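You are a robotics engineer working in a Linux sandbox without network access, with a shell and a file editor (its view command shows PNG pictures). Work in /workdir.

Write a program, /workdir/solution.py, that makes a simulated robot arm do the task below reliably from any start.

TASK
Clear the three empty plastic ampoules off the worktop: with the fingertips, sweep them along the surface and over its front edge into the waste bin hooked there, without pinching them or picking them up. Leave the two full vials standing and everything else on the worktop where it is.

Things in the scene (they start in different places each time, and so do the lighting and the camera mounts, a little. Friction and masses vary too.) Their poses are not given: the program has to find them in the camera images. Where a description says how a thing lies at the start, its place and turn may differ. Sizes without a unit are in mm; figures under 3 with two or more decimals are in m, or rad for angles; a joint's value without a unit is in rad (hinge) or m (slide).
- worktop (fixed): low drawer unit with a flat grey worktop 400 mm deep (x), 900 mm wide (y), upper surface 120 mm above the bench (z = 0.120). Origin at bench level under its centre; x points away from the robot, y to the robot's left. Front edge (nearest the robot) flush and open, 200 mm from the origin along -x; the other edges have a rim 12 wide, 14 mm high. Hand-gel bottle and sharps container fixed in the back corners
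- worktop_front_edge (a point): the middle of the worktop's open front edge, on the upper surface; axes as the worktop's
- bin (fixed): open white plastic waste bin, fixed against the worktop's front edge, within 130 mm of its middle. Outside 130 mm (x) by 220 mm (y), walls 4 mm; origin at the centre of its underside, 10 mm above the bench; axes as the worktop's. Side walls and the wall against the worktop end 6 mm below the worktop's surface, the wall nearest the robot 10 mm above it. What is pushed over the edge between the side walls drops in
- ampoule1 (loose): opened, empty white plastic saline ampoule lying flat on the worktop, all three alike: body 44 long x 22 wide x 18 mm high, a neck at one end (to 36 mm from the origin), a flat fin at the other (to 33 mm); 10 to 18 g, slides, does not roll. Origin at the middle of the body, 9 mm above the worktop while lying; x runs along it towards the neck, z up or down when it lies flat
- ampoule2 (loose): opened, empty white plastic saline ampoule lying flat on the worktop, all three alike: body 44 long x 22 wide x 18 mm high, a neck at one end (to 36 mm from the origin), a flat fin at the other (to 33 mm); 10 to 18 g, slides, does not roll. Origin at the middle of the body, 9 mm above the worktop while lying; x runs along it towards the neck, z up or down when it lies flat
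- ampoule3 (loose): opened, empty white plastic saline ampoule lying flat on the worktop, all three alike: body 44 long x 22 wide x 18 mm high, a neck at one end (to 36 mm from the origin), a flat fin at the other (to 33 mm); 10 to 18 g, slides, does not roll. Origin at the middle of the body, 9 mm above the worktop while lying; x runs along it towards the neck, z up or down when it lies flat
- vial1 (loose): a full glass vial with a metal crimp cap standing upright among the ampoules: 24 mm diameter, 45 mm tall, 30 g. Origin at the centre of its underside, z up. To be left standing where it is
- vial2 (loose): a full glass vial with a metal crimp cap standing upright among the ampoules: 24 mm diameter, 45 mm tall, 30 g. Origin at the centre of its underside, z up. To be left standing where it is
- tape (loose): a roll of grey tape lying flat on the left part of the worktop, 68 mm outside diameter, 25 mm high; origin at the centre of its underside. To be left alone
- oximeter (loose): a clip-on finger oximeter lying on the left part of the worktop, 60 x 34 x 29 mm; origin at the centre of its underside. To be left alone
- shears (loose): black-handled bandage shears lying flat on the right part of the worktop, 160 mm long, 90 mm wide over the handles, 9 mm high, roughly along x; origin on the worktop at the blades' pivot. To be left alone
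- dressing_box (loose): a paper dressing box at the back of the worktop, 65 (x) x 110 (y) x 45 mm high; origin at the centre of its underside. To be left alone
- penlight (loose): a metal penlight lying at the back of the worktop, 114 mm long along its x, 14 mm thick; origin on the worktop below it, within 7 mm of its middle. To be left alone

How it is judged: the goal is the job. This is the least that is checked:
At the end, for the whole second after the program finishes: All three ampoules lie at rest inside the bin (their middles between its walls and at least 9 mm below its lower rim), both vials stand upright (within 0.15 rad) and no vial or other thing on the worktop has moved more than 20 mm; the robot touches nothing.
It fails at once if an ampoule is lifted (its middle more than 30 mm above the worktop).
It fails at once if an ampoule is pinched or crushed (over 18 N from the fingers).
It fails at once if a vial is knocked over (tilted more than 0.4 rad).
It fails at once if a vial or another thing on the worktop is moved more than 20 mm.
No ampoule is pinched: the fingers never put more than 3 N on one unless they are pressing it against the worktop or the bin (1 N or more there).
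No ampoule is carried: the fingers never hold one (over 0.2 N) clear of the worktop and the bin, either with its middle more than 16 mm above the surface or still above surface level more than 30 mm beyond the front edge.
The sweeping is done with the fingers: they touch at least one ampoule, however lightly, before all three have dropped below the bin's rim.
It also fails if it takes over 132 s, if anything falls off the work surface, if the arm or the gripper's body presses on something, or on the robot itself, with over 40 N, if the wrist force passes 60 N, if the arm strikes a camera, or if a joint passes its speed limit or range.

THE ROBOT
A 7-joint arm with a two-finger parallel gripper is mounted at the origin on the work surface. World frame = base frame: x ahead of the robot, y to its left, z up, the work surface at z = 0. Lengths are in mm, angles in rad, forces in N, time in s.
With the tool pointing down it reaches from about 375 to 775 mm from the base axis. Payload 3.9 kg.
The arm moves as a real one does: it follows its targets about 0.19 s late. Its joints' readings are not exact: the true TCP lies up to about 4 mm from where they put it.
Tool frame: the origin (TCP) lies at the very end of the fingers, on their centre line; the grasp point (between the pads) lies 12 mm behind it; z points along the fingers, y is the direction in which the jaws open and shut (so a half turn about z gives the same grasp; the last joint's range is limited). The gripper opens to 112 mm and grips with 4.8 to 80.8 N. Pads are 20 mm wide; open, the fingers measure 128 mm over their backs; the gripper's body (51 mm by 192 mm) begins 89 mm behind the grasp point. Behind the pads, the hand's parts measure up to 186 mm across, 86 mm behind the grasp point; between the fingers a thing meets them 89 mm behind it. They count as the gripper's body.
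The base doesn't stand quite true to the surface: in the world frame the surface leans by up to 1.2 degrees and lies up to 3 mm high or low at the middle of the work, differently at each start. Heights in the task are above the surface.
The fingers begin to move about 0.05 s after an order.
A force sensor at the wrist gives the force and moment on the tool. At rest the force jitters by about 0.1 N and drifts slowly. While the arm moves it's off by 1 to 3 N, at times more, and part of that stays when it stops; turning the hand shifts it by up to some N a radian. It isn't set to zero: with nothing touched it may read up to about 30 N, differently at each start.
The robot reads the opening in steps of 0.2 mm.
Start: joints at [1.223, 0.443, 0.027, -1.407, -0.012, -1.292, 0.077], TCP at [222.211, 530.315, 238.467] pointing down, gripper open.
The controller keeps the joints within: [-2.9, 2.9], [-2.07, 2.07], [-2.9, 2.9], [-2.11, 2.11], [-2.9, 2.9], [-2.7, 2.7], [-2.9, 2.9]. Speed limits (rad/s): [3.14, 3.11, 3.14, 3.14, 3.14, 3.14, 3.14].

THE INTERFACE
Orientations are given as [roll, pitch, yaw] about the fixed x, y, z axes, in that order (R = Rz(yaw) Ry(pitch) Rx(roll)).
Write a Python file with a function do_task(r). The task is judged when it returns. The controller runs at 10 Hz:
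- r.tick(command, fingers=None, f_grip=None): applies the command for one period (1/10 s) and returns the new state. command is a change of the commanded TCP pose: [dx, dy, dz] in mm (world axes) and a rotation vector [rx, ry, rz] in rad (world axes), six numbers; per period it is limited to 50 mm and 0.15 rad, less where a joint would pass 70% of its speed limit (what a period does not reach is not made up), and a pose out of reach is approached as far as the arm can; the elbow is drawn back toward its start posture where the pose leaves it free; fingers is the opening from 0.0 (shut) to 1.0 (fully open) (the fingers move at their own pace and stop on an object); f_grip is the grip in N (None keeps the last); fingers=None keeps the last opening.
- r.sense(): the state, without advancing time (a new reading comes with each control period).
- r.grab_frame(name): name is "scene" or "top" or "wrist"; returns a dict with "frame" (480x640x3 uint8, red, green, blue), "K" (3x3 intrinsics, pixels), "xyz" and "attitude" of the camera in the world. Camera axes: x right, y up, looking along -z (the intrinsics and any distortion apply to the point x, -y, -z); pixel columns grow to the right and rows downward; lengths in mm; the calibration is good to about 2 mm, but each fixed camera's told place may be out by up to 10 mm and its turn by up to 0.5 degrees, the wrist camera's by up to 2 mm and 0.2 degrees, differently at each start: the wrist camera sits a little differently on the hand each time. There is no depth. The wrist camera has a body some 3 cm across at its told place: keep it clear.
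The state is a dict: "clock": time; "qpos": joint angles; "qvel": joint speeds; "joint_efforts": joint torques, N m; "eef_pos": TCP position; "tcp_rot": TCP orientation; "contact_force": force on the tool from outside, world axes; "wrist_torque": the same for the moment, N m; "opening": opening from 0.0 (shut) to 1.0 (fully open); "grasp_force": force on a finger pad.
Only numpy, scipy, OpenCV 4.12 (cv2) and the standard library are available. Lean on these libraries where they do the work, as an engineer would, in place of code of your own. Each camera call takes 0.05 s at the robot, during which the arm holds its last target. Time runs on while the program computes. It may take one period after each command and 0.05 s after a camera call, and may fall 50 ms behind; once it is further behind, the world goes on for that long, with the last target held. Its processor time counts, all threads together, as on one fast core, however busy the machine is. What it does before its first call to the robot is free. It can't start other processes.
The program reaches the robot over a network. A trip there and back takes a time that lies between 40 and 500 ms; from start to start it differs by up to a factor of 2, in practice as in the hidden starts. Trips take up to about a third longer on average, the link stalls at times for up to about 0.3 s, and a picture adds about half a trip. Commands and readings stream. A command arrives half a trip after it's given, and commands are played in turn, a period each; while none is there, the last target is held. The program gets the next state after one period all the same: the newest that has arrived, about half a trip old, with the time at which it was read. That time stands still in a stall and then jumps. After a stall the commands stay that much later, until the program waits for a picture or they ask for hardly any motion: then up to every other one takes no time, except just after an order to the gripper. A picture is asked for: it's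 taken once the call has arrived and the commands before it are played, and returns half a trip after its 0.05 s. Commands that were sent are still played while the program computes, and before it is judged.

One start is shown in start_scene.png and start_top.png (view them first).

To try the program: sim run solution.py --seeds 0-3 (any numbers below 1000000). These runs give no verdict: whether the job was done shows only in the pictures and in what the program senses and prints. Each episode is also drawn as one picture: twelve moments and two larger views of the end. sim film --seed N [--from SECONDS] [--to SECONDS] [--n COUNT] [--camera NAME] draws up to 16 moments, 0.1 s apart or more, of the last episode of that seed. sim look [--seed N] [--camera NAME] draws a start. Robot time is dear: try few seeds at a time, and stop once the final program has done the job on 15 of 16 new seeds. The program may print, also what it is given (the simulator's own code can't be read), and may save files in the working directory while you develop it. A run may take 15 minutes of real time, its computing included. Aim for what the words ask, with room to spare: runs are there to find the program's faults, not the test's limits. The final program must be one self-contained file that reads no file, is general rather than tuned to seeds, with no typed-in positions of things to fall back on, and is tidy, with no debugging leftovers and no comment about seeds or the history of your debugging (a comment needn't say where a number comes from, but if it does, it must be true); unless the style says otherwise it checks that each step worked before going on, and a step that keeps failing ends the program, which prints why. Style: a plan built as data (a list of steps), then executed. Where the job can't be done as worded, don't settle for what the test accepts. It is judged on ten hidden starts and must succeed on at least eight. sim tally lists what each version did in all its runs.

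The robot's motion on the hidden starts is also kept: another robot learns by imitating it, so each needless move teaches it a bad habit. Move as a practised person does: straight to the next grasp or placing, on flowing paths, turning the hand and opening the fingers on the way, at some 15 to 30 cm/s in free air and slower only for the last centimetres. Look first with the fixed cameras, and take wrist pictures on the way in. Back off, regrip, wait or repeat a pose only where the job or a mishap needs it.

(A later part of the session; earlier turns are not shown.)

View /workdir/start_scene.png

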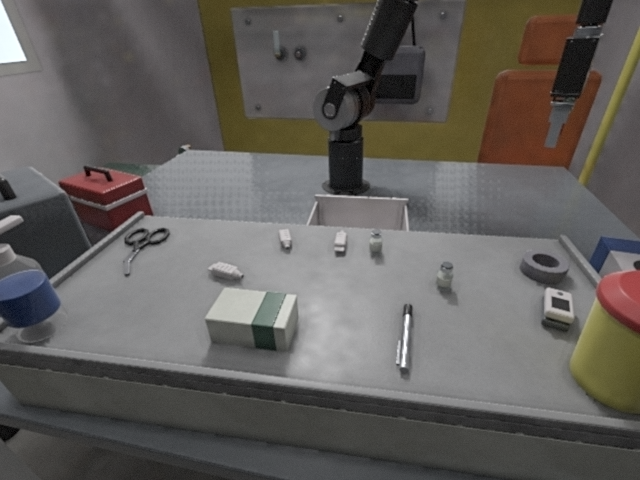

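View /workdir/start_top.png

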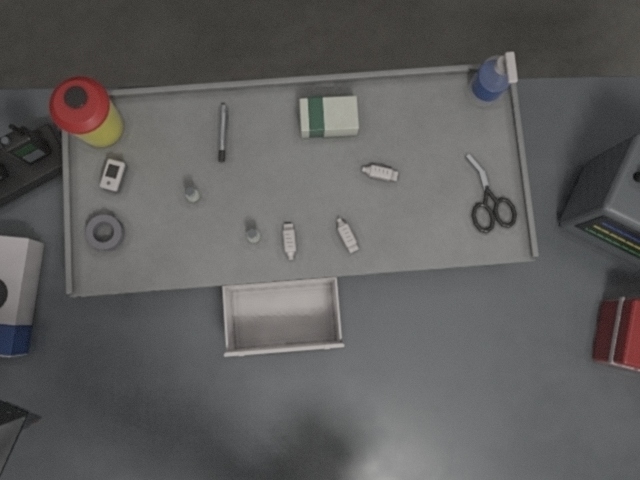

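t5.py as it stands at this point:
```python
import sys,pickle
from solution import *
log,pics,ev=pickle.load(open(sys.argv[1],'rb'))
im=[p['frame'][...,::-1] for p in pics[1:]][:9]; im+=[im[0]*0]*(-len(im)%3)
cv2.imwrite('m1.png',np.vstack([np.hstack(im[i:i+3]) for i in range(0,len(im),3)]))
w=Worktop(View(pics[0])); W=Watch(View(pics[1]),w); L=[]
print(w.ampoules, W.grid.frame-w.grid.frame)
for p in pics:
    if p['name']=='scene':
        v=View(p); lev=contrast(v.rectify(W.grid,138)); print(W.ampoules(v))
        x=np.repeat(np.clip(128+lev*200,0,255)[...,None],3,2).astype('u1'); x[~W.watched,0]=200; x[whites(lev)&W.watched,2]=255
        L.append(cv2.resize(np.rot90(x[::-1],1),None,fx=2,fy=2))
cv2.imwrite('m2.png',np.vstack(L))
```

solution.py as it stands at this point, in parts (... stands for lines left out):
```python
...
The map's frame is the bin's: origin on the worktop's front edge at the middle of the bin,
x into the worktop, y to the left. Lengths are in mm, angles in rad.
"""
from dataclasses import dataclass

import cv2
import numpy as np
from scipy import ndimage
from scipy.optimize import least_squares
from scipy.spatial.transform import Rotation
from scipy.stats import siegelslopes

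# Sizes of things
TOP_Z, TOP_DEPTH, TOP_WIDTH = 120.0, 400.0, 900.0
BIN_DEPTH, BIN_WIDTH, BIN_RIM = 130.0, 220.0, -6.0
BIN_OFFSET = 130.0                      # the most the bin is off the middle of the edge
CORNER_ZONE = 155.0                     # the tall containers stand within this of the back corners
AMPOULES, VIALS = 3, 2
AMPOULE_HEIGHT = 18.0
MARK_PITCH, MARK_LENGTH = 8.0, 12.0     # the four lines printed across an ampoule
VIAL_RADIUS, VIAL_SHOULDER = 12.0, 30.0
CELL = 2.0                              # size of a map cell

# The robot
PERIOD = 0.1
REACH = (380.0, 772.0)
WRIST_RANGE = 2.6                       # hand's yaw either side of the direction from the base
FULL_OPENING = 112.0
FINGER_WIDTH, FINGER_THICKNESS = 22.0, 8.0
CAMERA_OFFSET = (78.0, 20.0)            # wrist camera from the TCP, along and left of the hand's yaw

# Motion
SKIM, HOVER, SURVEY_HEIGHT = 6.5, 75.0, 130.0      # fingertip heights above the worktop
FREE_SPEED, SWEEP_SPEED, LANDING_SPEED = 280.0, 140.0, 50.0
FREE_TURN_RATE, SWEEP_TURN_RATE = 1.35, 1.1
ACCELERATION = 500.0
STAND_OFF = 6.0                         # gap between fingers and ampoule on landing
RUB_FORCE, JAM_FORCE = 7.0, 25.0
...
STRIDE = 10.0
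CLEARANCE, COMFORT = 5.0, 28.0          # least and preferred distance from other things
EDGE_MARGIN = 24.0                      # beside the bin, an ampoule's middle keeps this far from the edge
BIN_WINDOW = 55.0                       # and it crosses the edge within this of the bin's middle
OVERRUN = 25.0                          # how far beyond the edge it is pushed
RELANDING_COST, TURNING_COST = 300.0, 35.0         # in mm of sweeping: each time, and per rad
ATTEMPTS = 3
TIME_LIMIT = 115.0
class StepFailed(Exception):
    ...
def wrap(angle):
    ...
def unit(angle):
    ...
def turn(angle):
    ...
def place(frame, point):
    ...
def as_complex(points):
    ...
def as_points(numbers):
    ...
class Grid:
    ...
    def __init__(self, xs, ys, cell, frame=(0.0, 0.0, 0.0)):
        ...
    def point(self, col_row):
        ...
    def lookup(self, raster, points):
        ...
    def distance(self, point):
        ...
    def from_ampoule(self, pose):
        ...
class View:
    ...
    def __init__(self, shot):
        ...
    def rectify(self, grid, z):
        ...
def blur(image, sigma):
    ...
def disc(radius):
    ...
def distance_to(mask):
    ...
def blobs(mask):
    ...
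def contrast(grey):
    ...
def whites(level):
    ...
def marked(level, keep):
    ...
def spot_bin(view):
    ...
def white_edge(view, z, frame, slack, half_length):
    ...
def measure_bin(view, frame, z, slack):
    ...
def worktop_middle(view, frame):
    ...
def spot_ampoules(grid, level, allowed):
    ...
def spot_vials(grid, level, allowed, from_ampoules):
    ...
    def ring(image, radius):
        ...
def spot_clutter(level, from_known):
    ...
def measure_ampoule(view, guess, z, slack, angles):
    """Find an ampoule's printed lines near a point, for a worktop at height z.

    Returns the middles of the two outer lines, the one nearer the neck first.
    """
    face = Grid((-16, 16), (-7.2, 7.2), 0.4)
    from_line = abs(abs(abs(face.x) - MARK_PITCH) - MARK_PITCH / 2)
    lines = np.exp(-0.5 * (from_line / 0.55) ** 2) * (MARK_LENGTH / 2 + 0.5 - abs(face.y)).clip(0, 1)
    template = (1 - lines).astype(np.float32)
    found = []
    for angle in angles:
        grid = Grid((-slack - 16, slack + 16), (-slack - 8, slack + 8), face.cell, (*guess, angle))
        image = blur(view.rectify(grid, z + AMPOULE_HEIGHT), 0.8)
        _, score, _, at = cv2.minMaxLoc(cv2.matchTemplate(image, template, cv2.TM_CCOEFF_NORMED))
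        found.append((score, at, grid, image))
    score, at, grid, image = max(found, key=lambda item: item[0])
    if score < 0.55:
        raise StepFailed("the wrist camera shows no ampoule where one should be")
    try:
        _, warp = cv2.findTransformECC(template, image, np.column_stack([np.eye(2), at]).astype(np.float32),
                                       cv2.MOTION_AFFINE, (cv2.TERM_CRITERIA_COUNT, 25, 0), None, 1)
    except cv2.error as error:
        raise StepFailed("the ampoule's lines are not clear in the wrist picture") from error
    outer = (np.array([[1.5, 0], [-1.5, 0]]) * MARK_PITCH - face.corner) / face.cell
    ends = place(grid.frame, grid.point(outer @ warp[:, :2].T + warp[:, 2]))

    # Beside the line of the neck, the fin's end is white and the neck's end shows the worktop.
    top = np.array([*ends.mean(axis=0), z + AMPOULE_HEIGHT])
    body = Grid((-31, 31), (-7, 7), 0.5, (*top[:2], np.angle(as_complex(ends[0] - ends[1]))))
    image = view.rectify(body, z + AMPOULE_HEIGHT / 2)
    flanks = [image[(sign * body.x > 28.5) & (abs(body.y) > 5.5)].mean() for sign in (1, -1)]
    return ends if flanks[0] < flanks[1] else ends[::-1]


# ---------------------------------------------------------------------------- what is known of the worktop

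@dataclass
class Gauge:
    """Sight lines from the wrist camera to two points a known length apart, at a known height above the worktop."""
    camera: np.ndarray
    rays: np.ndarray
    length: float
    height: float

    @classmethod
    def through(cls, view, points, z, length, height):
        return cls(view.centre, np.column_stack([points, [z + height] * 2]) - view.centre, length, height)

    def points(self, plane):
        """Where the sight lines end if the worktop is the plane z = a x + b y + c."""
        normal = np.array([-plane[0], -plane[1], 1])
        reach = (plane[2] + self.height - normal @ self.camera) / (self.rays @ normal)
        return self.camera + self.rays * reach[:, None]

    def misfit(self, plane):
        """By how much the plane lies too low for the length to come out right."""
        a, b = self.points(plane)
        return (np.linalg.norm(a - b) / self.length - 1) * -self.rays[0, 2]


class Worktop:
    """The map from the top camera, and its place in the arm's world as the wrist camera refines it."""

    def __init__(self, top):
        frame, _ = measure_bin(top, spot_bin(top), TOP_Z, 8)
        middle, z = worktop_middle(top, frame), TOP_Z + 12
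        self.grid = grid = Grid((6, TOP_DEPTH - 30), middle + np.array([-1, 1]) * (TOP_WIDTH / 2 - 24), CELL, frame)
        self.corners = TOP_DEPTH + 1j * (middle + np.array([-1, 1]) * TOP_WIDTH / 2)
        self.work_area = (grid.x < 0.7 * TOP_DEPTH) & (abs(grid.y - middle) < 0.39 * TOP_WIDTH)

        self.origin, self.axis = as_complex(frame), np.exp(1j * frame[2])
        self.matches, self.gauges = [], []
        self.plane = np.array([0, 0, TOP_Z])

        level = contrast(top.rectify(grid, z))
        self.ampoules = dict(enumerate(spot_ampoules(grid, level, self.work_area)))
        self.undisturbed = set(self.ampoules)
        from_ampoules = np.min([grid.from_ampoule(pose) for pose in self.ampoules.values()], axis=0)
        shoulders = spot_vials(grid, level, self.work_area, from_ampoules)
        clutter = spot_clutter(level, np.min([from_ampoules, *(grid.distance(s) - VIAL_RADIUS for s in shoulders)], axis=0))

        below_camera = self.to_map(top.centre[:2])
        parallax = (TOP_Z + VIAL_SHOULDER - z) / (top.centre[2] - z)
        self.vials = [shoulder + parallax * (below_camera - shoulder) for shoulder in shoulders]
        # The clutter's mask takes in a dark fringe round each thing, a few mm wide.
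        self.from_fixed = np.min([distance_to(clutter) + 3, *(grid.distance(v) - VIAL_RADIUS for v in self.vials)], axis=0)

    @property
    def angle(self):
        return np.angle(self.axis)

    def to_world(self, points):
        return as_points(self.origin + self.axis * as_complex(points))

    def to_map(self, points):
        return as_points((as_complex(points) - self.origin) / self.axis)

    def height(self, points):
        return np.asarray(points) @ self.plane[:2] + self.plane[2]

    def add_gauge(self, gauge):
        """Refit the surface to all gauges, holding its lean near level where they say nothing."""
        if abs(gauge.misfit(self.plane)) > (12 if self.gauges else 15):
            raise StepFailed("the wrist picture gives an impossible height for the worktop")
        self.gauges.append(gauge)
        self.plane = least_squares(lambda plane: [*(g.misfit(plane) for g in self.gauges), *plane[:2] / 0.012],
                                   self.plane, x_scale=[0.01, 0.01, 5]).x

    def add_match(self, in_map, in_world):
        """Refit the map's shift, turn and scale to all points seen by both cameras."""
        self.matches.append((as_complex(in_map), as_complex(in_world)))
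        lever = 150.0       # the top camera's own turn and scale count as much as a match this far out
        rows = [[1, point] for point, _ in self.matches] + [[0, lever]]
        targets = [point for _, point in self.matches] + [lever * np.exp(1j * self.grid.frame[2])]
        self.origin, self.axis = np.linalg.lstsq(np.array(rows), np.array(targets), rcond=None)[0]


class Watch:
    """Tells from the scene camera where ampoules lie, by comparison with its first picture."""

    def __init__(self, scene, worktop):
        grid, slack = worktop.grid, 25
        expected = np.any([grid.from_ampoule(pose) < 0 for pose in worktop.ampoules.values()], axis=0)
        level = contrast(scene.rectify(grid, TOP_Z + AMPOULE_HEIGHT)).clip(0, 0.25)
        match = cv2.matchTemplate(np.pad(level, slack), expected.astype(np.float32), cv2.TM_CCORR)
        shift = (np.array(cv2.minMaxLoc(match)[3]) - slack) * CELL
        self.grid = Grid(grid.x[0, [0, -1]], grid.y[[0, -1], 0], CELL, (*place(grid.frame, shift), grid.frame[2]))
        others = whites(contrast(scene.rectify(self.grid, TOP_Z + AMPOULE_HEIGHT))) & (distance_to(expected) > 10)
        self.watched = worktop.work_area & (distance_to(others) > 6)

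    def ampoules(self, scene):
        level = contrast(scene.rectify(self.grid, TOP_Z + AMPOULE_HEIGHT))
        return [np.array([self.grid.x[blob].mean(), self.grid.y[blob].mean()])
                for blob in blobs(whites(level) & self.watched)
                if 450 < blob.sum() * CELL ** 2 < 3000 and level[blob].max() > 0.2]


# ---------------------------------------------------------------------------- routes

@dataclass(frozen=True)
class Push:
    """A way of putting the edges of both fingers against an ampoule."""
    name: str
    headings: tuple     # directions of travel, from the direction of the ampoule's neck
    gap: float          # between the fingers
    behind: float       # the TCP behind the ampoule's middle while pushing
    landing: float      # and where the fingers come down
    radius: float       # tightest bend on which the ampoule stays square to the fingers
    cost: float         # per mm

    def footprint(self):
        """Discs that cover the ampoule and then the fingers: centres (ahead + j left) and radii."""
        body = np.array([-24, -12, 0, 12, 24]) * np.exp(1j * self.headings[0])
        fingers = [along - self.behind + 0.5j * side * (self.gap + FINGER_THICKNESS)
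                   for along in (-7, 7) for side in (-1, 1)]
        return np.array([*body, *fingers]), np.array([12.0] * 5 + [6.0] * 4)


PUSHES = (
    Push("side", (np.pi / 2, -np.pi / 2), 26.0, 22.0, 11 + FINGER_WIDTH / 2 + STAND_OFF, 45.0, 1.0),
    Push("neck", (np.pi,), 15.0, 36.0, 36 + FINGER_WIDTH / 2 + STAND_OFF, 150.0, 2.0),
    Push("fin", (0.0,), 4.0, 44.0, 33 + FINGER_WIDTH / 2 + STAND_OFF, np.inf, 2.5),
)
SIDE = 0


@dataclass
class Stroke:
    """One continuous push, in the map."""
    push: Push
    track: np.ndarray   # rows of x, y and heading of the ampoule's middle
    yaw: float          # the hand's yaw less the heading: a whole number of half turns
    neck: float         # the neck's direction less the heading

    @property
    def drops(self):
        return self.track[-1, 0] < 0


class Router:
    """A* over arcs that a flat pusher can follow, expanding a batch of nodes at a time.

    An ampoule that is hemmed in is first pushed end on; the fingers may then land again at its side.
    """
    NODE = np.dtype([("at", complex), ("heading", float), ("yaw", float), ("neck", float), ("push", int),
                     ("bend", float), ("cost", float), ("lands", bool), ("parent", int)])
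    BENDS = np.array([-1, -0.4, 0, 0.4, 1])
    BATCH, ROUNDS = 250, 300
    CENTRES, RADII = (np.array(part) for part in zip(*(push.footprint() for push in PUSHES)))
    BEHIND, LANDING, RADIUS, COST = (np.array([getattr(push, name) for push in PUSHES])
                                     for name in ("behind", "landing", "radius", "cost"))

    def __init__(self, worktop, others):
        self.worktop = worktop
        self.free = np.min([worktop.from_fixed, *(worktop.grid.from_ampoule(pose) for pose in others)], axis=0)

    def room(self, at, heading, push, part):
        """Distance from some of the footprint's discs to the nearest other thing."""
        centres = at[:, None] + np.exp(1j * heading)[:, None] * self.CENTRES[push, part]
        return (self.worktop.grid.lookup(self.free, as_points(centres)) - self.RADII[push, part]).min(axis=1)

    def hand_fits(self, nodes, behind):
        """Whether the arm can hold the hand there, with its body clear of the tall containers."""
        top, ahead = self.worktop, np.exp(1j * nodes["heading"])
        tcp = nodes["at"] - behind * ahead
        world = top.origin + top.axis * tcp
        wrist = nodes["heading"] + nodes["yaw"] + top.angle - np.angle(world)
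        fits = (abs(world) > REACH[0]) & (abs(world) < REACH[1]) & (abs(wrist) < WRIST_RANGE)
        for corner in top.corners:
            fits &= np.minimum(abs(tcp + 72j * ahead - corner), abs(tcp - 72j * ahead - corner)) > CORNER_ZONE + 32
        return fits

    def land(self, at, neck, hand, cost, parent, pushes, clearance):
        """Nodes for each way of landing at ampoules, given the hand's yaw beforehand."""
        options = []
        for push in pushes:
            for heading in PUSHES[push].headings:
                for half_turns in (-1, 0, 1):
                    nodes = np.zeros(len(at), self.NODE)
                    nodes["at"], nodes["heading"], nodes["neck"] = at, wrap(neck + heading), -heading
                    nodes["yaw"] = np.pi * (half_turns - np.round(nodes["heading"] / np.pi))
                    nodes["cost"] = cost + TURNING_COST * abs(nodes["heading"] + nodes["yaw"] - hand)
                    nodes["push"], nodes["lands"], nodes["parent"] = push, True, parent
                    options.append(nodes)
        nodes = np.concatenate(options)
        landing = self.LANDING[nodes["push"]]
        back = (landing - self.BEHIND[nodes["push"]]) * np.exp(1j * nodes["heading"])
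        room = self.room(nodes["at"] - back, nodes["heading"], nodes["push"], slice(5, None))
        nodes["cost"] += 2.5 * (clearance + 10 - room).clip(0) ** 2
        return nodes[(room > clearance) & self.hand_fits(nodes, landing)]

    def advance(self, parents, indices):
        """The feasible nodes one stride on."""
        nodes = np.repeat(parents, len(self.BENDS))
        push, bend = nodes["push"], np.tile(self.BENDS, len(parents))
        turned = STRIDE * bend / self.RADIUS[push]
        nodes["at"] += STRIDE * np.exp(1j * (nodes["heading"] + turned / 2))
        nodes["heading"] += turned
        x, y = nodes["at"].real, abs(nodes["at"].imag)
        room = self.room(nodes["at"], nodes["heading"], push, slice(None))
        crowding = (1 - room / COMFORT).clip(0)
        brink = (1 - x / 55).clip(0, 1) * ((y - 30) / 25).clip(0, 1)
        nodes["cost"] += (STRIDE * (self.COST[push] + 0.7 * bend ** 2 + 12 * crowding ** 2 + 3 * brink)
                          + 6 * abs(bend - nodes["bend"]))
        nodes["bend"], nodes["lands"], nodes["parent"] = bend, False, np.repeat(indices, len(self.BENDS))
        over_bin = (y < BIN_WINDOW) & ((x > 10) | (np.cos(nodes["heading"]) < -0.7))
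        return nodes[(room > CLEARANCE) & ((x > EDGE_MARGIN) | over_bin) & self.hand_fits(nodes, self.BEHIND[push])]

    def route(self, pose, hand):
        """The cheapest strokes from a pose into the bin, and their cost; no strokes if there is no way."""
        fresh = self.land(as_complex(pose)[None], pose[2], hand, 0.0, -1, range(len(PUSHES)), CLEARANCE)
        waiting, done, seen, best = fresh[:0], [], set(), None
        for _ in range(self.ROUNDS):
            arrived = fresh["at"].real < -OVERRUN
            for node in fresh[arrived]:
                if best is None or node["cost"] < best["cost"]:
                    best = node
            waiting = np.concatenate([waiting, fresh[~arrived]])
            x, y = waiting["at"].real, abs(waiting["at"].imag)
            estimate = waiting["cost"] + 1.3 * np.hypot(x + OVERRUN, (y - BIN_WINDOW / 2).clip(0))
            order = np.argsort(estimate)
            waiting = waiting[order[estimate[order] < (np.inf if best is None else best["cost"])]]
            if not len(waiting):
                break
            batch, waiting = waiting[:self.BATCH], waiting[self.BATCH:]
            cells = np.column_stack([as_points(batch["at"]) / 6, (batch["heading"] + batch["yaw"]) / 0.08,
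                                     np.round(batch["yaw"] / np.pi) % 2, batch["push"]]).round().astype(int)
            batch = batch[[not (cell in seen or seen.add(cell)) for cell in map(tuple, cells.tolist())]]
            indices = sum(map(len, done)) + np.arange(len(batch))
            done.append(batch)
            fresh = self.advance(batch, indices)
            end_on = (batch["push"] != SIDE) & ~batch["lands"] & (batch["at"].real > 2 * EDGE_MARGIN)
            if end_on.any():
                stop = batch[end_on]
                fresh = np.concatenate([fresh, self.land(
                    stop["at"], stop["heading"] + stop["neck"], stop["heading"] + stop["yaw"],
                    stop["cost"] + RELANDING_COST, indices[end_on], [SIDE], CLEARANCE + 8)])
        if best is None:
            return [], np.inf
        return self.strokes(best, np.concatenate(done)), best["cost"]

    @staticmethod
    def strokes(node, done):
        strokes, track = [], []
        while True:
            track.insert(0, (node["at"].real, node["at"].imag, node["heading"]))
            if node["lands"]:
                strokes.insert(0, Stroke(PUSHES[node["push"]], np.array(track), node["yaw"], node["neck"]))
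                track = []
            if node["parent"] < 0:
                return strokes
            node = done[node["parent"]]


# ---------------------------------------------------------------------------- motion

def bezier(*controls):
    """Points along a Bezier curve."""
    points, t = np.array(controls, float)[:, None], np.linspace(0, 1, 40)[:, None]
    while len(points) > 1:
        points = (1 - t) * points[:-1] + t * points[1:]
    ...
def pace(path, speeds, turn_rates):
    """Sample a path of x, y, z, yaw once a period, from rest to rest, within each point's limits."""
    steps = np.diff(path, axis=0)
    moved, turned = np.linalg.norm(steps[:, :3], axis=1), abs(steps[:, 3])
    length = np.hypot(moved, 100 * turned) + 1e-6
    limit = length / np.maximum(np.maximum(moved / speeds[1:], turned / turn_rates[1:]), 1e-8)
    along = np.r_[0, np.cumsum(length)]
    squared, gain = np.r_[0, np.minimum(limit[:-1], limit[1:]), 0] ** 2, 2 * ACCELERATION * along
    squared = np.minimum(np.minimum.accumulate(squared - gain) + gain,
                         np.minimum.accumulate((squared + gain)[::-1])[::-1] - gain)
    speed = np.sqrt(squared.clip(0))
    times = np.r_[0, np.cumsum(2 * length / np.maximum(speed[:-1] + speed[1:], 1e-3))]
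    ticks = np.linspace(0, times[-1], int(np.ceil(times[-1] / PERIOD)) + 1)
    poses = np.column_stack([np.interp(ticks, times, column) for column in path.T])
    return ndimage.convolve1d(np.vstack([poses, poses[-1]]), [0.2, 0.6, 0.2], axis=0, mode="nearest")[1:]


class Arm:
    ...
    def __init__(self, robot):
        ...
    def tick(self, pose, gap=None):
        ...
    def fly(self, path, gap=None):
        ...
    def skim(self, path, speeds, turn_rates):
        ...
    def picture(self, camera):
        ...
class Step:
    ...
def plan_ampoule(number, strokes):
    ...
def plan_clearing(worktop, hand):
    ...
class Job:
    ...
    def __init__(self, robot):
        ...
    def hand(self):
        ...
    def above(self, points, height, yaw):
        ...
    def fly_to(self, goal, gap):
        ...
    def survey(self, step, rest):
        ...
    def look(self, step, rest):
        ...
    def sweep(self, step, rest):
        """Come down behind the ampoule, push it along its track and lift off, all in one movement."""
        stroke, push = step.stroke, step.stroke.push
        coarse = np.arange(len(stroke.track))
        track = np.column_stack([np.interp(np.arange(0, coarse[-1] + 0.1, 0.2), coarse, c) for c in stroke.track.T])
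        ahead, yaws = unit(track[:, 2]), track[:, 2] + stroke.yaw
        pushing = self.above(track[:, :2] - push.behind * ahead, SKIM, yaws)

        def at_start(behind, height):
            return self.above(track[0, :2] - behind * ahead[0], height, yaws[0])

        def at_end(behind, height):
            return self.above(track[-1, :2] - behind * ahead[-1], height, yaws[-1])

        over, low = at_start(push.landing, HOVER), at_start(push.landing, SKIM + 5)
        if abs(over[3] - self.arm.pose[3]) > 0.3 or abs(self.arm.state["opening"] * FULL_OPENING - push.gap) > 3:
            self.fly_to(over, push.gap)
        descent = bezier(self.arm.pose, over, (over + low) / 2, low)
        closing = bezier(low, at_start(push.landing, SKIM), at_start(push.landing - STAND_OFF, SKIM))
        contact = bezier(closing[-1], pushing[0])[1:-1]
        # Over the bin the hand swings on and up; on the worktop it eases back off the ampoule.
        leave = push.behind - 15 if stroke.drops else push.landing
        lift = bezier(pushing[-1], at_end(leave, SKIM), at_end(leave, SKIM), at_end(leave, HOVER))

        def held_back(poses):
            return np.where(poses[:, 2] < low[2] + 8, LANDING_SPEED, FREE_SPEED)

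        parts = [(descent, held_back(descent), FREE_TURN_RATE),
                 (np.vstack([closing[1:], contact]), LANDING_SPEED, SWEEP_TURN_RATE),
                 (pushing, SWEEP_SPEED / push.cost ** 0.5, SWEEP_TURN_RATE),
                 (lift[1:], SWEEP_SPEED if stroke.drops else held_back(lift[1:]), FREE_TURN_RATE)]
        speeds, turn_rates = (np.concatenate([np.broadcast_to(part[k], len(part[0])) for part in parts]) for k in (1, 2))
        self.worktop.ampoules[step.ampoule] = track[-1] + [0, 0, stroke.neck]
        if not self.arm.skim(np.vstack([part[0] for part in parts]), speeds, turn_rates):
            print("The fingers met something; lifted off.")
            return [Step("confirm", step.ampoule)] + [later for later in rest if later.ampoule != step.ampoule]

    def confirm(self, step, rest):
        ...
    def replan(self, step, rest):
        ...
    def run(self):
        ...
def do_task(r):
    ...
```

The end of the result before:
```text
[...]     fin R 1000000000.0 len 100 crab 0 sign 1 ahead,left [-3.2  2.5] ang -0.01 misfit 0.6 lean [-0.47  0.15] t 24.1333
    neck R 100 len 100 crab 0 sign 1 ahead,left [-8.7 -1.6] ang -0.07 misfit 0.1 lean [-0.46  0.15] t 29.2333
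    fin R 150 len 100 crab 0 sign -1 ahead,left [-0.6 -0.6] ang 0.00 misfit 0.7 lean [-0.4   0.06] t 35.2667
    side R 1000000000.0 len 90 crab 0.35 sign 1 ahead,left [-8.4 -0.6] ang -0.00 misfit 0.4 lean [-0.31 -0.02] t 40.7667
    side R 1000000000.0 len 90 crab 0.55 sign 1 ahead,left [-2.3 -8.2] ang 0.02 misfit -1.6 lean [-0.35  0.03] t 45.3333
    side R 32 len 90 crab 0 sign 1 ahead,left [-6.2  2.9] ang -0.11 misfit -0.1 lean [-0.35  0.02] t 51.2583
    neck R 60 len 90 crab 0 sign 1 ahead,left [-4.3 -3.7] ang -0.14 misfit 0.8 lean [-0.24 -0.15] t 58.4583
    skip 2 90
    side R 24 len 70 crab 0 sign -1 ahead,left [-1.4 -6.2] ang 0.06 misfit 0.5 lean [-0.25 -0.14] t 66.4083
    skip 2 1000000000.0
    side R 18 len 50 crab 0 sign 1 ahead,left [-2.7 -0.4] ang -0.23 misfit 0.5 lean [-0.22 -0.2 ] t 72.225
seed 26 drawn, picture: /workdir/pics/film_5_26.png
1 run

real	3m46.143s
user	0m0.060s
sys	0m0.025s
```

```bash
cd /workdir; cat solution.py > exp.py; cat >> exp.py <<'E'

def do_task(r):
    A=Arm(r)
    def go(p): A.fly(bezier(A.pose,np.array(p,float)),20)
    d=np.array([0.962,-0.273])
    go([450,100,260,0]); go([*(720*d),200,-0.27])
    for z in (200,150):
        go([*(740*d),z,-0.27])
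        for R in range(745,830,5):
            A.tick(np.array([*(R*d),z,-0.27]))
            for k in range(2): A.tick(A.pose)
            s=A.state; print(z,R,np.hypot(*s['eef_pos'][:2]).round(1),s['eef_pos'][2].round(1),s['qpos'].round(2),s['tcp_rot'].round(3))
            if R-np.hypot(*s['eef_pos'][:2])>22: break
        for k in range(8): A.tick(A.pose)
        A.pose[:3]=A.state['eef_pos']
E
time sim run exp.py --seeds 26
```

```text
seed 26: ran (19.53 s)
  peaks (forces smoothed over 0.04 s; joint_speed as a share of its limit): {'wrist_N': 1.47, 'joint_speed': 0.39}
  printed:
    200 745 732.1 201.0 [-0.21  0.84 -0.03 -0.82  0.02 -1.48  0.04] [-3.142e+00 -1.000e-03 -2.690e-01]
    200 750 740.2 200.5 [-0.22  0.86 -0.   -0.78  0.   -1.5   0.05] [ 3.141e+00  1.000e-03 -2.700e-01]
    200 755 746.6 201.1 [-0.23  0.88  0.03 -0.75 -0.02 -1.52  0.05] [ 3.141 -0.    -0.27 ]
    200 760 751.6 201.0 [-0.24  0.89  0.05 -0.72 -0.04 -1.53  0.06] [ 3.141 -0.    -0.27 ]
    200 765 756.3 201.0 [-0.25  0.9   0.07 -0.7  -0.05 -1.54  0.07] [ 3.141  0.    -0.27 ]
    200 770 761.6 201.0 [-0.25  0.91  0.09 -0.67 -0.07 -1.56  0.07] [ 3.141 -0.    -0.27 ]
    200 775 766.6 201.1 [-0.26  0.93  0.11 -0.64 -0.09 -1.58  0.08] [ 3.141 -0.    -0.27 ]
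    200 780 771.3 201.1 [-0.26  0.94  0.13 -0.61 -0.1  -1.6   0.08] [ 3.141  0.    -0.27 ]
    200 785 776.1 201.0 [-0.27  0.96  0.14 -0.57 -0.12 -1.61  0.08] [ 3.141  0.    -0.27 ]
    200 790 781.3 201.1 [-0.27  0.98  0.16 -0.53 -0.14 -1.64  0.08] [ 3.141  0.    -0.27 ]
    200 795 786.1 201.1 [-0.27  1.    0.18 -0.49 -0.15 -1.66  0.08] [ 3.141  0.    -0.27 ]
    200 800 791.6 201.4 [-0.27  1.02  0.2  -0.44 -0.17 -1.69  0.08] [ 3.141 -0.    -0.271]
    200 805 796.4 201.4 [-0.27  1.05  0.22 -0.38 -0.19 -1.72  0.08] [ 3.141 -0.    -0.273]
    200 810 801.7 202.0 [-0.27  1.08  0.24 -0.31 -0.22 -1.76  0.08] [ 3.14e+00 -1.00e-03 -2.75e-01]
    200 815 805.7 202.0 [-0.27  1.12  0.31 -0.23 -0.29 -1.81  0.07] [ 3.132  0.    -0.272]
    200 820 810.6 195.4 [-0.28  1.14  0.57 -0.18 -0.54 -1.86  0.08] [ 3.136  0.005 -0.267]
    200 825 811.5 189.4 [-0.34  1.12  0.83 -0.24 -0.77 -1.87  0.11] [ 3.137  0.016 -0.268]
    150 745 750.4 151.2 [-0.54  0.87  0.74 -0.97 -0.54 -1.49  0.3 ] [ 3.139  0.023 -0.257]
    150 750 739.7 146.1 [-0.53  0.84  0.65 -1.02 -0.47 -1.44  0.29] [ 3.139  0.021 -0.268]
    150 755 746.4 152.5 [-0.49  0.84  0.59 -0.98 -0.44 -1.44  0.26] [ 3.139  0.008 -0.264]
    150 760 751.9 151.1 [-0.46  0.86  0.54 -0.94 -0.4  -1.44  0.24] [ 3.14   0.009 -0.265]
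    150 765 756.5 150.0 [-0.43  0.87  0.5  -0.9  -0.38 -1.46  0.22] [ 3.14   0.011 -0.265]
    150 770 761.2 150.0 [-0.41  0.89  0.47 -0.86 -0.36 -1.47  0.2 ] [ 3.14   0.012 -0.265]
    150 775 765.7 149.8 [-0.39  0.91  0.44 -0.82 -0.34 -1.48  0.19] [ 3.14   0.012 -0.265]
    150 780 770.9 149.9 [-0.38  0.92  0.41 -0.78 -0.33 -1.5   0.17] [ 3.14   0.012 -0.265]
    150 785 776.4 150.1 [-0.36  0.95  0.39 -0.74 -0.31 -1.51  0.16] [ 3.14   0.012 -0.265]
    150 790 780.7 149.9 [-0.35  0.96  0.37 -0.7  -0.3  -1.53  0.15] [ 3.14   0.012 -0.265]
    150 795 786.4 150.1 [-0.34  0.98  0.36 -0.65 -0.3  -1.55  0.14] [ 3.14   0.012 -0.265]
    150 800 791.4 150.2 [-0.33  1.01  0.35 -0.61 -0.29 -1.57  0.13] [ 3.141  0.012 -0.265]
    150 805 796.4 150.2 [-0.32  1.03  0.35 -0.56 -0.29 -1.59  0.12] [ 3.14   0.012 -0.265]
    150 810 801.0 150.1 [-0.31  1.05  0.34 -0.51 -0.29 -1.62  0.12] [-3.141  0.012 -0.265]
    150 815 806.3 150.5 [-0.3   1.08  0.34 -0.45 -0.3  -1.65  0.11] [ 3.139  0.012 -0.266]
    150 820 811.4 150.8 [-0.3   1.11  0.35 -0.38 -0.32 -1.69  0.1 ] [ 3.139  0.011 -0.265]
    150 825 815.5 151.0 [-0.29  1.14  0.37 -0.3  -0.34 -1.73  0.09] [ 3.138  0.012 -0.264]
seed 26 drawn, picture: /workdir/pics/film_6_26.png
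1 run

real	0m51.246s
user	0m0.051s
sys	0m0.029s
```

```bash
cd /workdir; python3 - <<'E'
s=open('solution.py').read()
def rep(a,b,c=1):
    global s
    assert s.count(a)>=1,a
    s=s.replace(a,b)
rep("REACH = (380.0, 772.0)","REACH = (380.0, 790.0)")
rep("from scipy import ndimage\n","from scipy import ndimage, sparse\n")
rep("from scipy.spatial.transform","from scipy.sparse.csgraph import dijkstra\nfrom scipy.spatial.transform")
rep("STAND_OFF, 45.0, 1.0)","STAND_OFF, 34.0, 1.0)")
rep("STAND_OFF, 150.0, 2.0)","STAND_OFF, 85.0, 1.4)")
rep("STAND_OFF, np.inf, 2.5)","STAND_OFF, 150.0, 2.2)")
rep("BENDS = np.array([-1, -0.4, 0, 0.4, 1])\n    BATCH, ROUNDS = 250, 300","BENDS = np.array([-1, -0.65, -0.3, 0, 0.3, 0.65, 1])      # as shares of the tightest\n    BATCH, ROUNDS = 120, 150")
rep("0.7 * bend ** 2 +","0.8 * bend ** 2 + 1.5 * bend ** 4 +")
rep('''for pose in others)], axis=0)

''','''for pose in others)], axis=0)
        self.coarse = Grid((-OVERRUN - 8, worktop.grid.x.max()), worktop.grid.y[[0, -1], 0], 8.0)
        self.to_go = self.distances_to_bin()
        slope_y, slope_x = np.gradient(blur(self.to_go, 1.5))
        self.downhill = np.arctan2(-slope_y, -slope_x)

    def distances_to_bin(self):
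        """Cost from each coarse cell to the bin for something that could turn on the spot."""
        x, y = self.coarse.x, self.coarse.y
        room = self.worktop.grid.lookup(self.free, np.dstack([x, y])) - 24
        toll = 1 + 12 * (1 - room / COMFORT).clip(0, 1) ** 2 + 12 * ((x < EDGE_MARGIN - 8) & (abs(y) > BIN_WINDOW + 8))
        index = np.arange(x.size).reshape(x.shape)
        pairs = [(index[1:], index[:-1]), (index[:, 1:], index[:, :-1]),
                 (index[1:, 1:], index[:-1, :-1]), (index[1:, :-1], index[:-1, 1:])]
        a, b = (np.concatenate([cells.ravel() for cells in side]) for side in zip(*pairs))
        weights = np.hypot(x.flat[a] - x.flat[b], y.flat[a] - y.flat[b]) * (toll.flat[a] + toll.flat[b]) / 2
        graph = sparse.csr_matrix((weights, (a, b)), shape=(x.size, x.size))
        goals = index[(x <= -OVERRUN) & (abs(y) < BIN_WINDOW / 2)]
        return dijkstra(graph, directed=False, indices=goals, min_only=True).reshape(x.shape)

    def estimate(self, nodes):
        """The likely cost of a whole route through each node."""
        points = as_points(nodes["at"])
        to_go = self.coarse.lookup(self.to_go, points)
        astray = abs(wrap(nodes["heading"] - self.coarse.lookup(self.downhill, points)))
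        extra = to_go * (self.COST[nodes["push"]] - 1) + self.RADIUS[nodes["push"]] * 1.3 * astray ** 1.5
        return nodes["cost"] + 1.25 * to_go + np.minimum(extra, RELANDING_COST)

''')
a=s.index("        waiting, done, seen, best = fresh[:0]"); b=s.index("        if best is None:\n            return [], np.inf")
s=s[:a]+'''        waiting, estimates, done, cheapest, best = fresh[:0], np.zeros(0), [], {}, None
        for _ in range(self.ROUNDS):
            arrived = fresh["at"].real < -OVERRUN
            for node in fresh[arrived]:
                if best is None or node["cost"] < best["cost"]:
                    best = node
            fresh = self.improving(fresh[~arrived], cheapest)
            waiting, estimates = np.concatenate([waiting, fresh]), np.r_[estimates, self.estimate(fresh)]
            chosen = np.zeros(len(waiting), bool)
            chosen[np.argpartition(estimates, min(self.BATCH, len(waiting)) - 1)[:self.BATCH]] = True
            if not len(waiting) or best is not None and best["cost"] < estimates.min():
                break
            batch, waiting, estimates = waiting[chosen], waiting[~chosen], estimates[~chosen]
            indices = sum(map(len, done)) + np.arange(len(batch))
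            done.append(batch)
            inland = ~batch["lands"] & (batch["at"].real > 2 * EDGE_MARGIN)
            stops = batch[inland]
            fresh = np.concatenate([self.advance(batch, indices), self.land(
                stops["at"], stops["heading"] + stops["neck"], stops["heading"] + stops["yaw"],
                stops["cost"] + RELANDING_COST, indices[inland], [SIDE], CLEARANCE + 8)])
'''+s[b:]
rep('''    @staticmethod
    def strokes(''','''    @staticmethod
    def improving(nodes, cheapest):
        """The nodes that reach their cell of the search space more cheaply than any before them."""
        cells = np.column_stack([as_points(nodes["at"]) / 7, (nodes["heading"] + nodes["yaw"]) / 0.08,
                                 np.round(nodes["yaw"] / np.pi) % 2, nodes["push"]]).round()
        keys, keep = (cells @ 256.0 ** np.arange(5)).tolist(), []
        costs = nodes["cost"].tolist()
        for k in np.argsort(nodes["cost"]).tolist():
            if costs[k] < cheapest.get(keys[k], np.inf) - STRIDE:
                cheapest[keys[k]] = costs[k]
                keep.append(k)
        return nodes[keep]

    @staticmethod
    def strokes(''')
# pace: brake in corners
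rep('''    squared, gain = np.r_[0, np.minimum(limit[:-1], limit[1:]), 0] ** 2, 2 * ACCELERATION * along
''','''    directions = steps * [1, 1, 1, 100] / length[:, None]
    curvature = 2 * np.linalg.norm(np.diff(directions, axis=0), axis=1) / (length[:-1] + length[1:])
    squared = np.r_[0, np.minimum(np.minimum(limit[:-1], limit[1:]) ** 2, ACCELERATION / (curvature + 1e-9)), 0]
    gain = 2 * ACCELERATION * along
''')
rep('''        track = np.column_stack([np.interp(np.arange(0, coarse[-1] + 0.1, 0.2), coarse, c) for c in stroke.track.T])
''','''        track = CubicSpline(coarse, stroke.track)(np.arange(0, coarse[-1] + 0.1, 0.2))
''')
rep("from scipy.optimize","from scipy.interpolate import CubicSpline\nfrom scipy.optimize")
rep("self.watched = worktop.work_area & (distance_to(others) > 6)","self.watched = worktop.work_area & (grid.x > EDGE_MARGIN) & (distance_to(others) > 6)")
rep('''        level = contrast(scene.rectify(self.grid, TOP_Z + AMPOULE_HEIGHT))
        return [''','''        """Places of the crisp white blobs of an ampoule's size that were not there as something else."""
        level = contrast(scene.rectify(self.grid, TOP_Z + AMPOULE_HEIGHT))
        step = cv2.morphologyEx(blur(level, 0.8), cv2.MORPH_GRADIENT, disc(4))
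        return [''')
rep("and level[blob].max() > 0.2]","and np.median(step[blob & ~ndimage.binary_erosion(blob)]) > 0.12]")
open('solution.py','w').write(s)
E
OMP_NUM_THREADS=1 python3 t4.py "range(120)" > o.txt; paste - - < o.txt; OMP_NUM_THREADS=1 python3 t4.py "[$(grep REPLAN o.txt | cut -d' ' -f1 | paste -sd,)]" >/dev/null; python3 t5.py logs/0112.pkl >o2.txt; cat o2.txt; OMP_NUM_THREADS=1 python3 t4.py "[$(grep REPLAN o.txt | cut -d' ' -f1 | paste -sd,)]" >/dev/null
```

View /workdir/m1.png

```text
0 0.45 0.50 side15 side27 side46	1 0.35 0.49 side26 neck26 side31
2 0.24 0.32 side11 side25 side42	3 0.33 0.21 neck13 side25 REPLAN
4 0.33 0.46 side18 side29 side39	5 0.33 0.33 neck15 side24 side26
6 0.35 0.51 side22 side27 side34	7 0.35 0.23 side9 side30 side28
8 0.22 0.47 side23 neck24 side41	9 0.32 0.28 side20 side33 REPLAN
10 0.33 0.27 side12 side22 side25	11 0.34 0.29 side16 side17 fin6 side26
12 0.35 0.50 side17 side30 side46	13 0.33 0.50 side28 side25 side37
14 0.32 0.99 side32 side29 side43	15 0.25 0.32 side4 side17 side19 side29
16 0.22 0.18 side12 side18 side25	17 0.23 0.22 neck15 side26 side27
18 0.23 0.15 side14 side25 REPLAN	19 0.22 0.22 side10 side20 side4 side28
20 0.23 0.56 side24 side28 side35	21 0.25 0.73 side20 side21 side45
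22 0.24 0.44 fin3 side26 neck26 side46	23 0.25 0.17 side13 side17 side25
24 0.23 0.58 side20 side28 side41	25 0.26 0.27 side21 neck25 side28
26 0.27 0.25 side14 side24 side33	27 0.26 0.13 side14 side21 REPLAN
28 0.22 0.20 fin9 neck22 side25	29 0.23 0.26 side11 side24 side38
30 0.25 0.62 side31 side23 side38	31 0.37 0.40 fin4 side20 side35 side39
32 0.22 0.20 side20 side19 side24	33 0.27 0.59 side20 side29 side39
34 0.29 0.26 side13 side16 side25	35 0.35 0.43 side17 side31 side37
36 0.36 0.74 side24 side31 side40	37 0.34 0.23 neck11 side23 side24
38 0.25 0.25 side17 side19 side33	39 0.25 0.27 side13 side25 side28
40 0.24 0.41 side8 side36 side44	41 0.29 0.34 neck8 side9 side20 side39
42 0.25 0.41 side10 side29 side41	43 0.26 0.39 side25 side30 side39
44 0.25 0.98 side4 side26 side22 side34	45 0.27 0.46 side18 side27 side45
46 0.24 0.29 neck16 side18 side48	47 0.23 0.19 side18 side15 side26
48 0.32 0.31 side21 side30 side38	49 0.22 0.25 fin6 side12 side18 side36
50 0.23 0.30 neck14 side21 side44	51 0.23 0.24 side13 side19 side25
52 0.28 0.63 neck26 side43 REPLAN	53 0.30 0.25 neck20 side26 side33
54 0.23 0.25 side16 side24 side32	55 0.26 0.41 side22 side27 side38
56 0.22 0.34 side19 side27 side45	57 0.22 0.65 side31 side23 fin6 side40
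58 0.21 0.38 side17 side27 side40	59 0.22 0.21 side11 side22 side30
60 0.23 0.38 side22 side34 side27	61 0.25 0.29 side17 side26 side42
62 0.22 1.75 side20 side33 side35	63 0.22 0.23 side21 side21 side27
64 0.22 0.75 side31 side29 side48	65 0.22 0.56 neck17 neck6 side26 side33
66 0.24 0.31 side22 side28 side30	67 0.22 0.36 fin11 side32 side40
68 0.25 0.24 side20 side26 side26	69 0.23 0.22 side17 side19 side33
70 0.29 0.39 side19 side30 side30	71 0.24 0.33 side24 side31 side33
72 0.23 0.26 side22 fin10 side24 side27	73 0.23 0.21 neck10 side19 side34
74 0.24 0.26 side22 side27 side31	75 0.23 0.28 side15 side22 side42
76 0.22 0.35 side20 side24 side46	77 0.26 0.38 fin5 side11 side17 side41
78 0.33 0.31 side13 side22 side33	79 0.22 0.30 side12 side28 side46
80 0.23 0.25 side12 side26 side37	81 0.22 0.27 side20 side26 side35
82 0.24 0.31 side14 side22 side34	83 0.27 0.27 side20 side28 side27
84 0.33 0.42 neck14 side26 side29	85 0.35 0.52 side19 side24 side31
86 0.36 0.49 side15 side33 side29	87 0.29 0.21 side18 side20 side20
88 0.25 0.23 side15 side23 side30	89 0.23 0.34 side19 side25 side45
90 0.25 0.24 side14 side26 side28	91 0.24 0.34 side19 side26 side48
92 0.22 0.35 neck24 side42 REPLAN	93 0.22 1.50 neck16 side31 REPLAN
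94 0.23 0.94 side24 side40 side42	95 0.28 0.23 side16 neck18 side30
96 0.28 0.28 side17 side23 side34	97 0.30 0.58 neck15 side32 side45
98 0.27 0.77 side24 side23 side33	99 0.27 0.23 side12 side18 side25
100 0.27 0.31 side22 side29 side29	101 0.24 0.87 side5 side15 side32 side41
102 0.34 0.24 fin12 side23 side34	103 0.33 0.37 side16 side25 side35
104 0.28 0.43 neck11 side29 side41	105 0.29 0.32 side22 side25 side37
106 0.24 0.25 side17 side19 side31	107 0.26 0.42 side18 side24 side50
108 0.25 0.54 side16 side30 side21	109 0.37 0.55 side2 side14 side17 side23
110 0.28 0.98 side15 side28 REPLAN	111 0.25 0.23 side22 side36 REPLAN
112 0.24 0.42 side22 fin13 side26 side42	113 0.25 0.23 side15 side23 side28
114 0.26 0.39 side24 neck4 side30 side32	115 0.25 0.34 side28 side26 side34
116 0.27 0.51 side13 side31 side44	117 0.28 0.27 neck14 side22 neck34
118 0.23 0.39 side10 side35 side45	119 0.27 0.43 side21 side28 side40
{0: array([199.9932641 , -56.90621351,   3.12366727]), 1: array([ 183.35667814, -353.34391514,    1.5474494 ]), 2: array([72.90648767, 94.14690229, -0.58348951])} [-18.46848575  -6.84945502   0.        ]
[array([ 185.71779141, -352.67484663]), array([191.1875   , -55.4296875]), array([61.44051447, 96.70096463])]
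[array([ 186.51704545, -352.22727273]), array([190.89705882, -55.13235294])]
```

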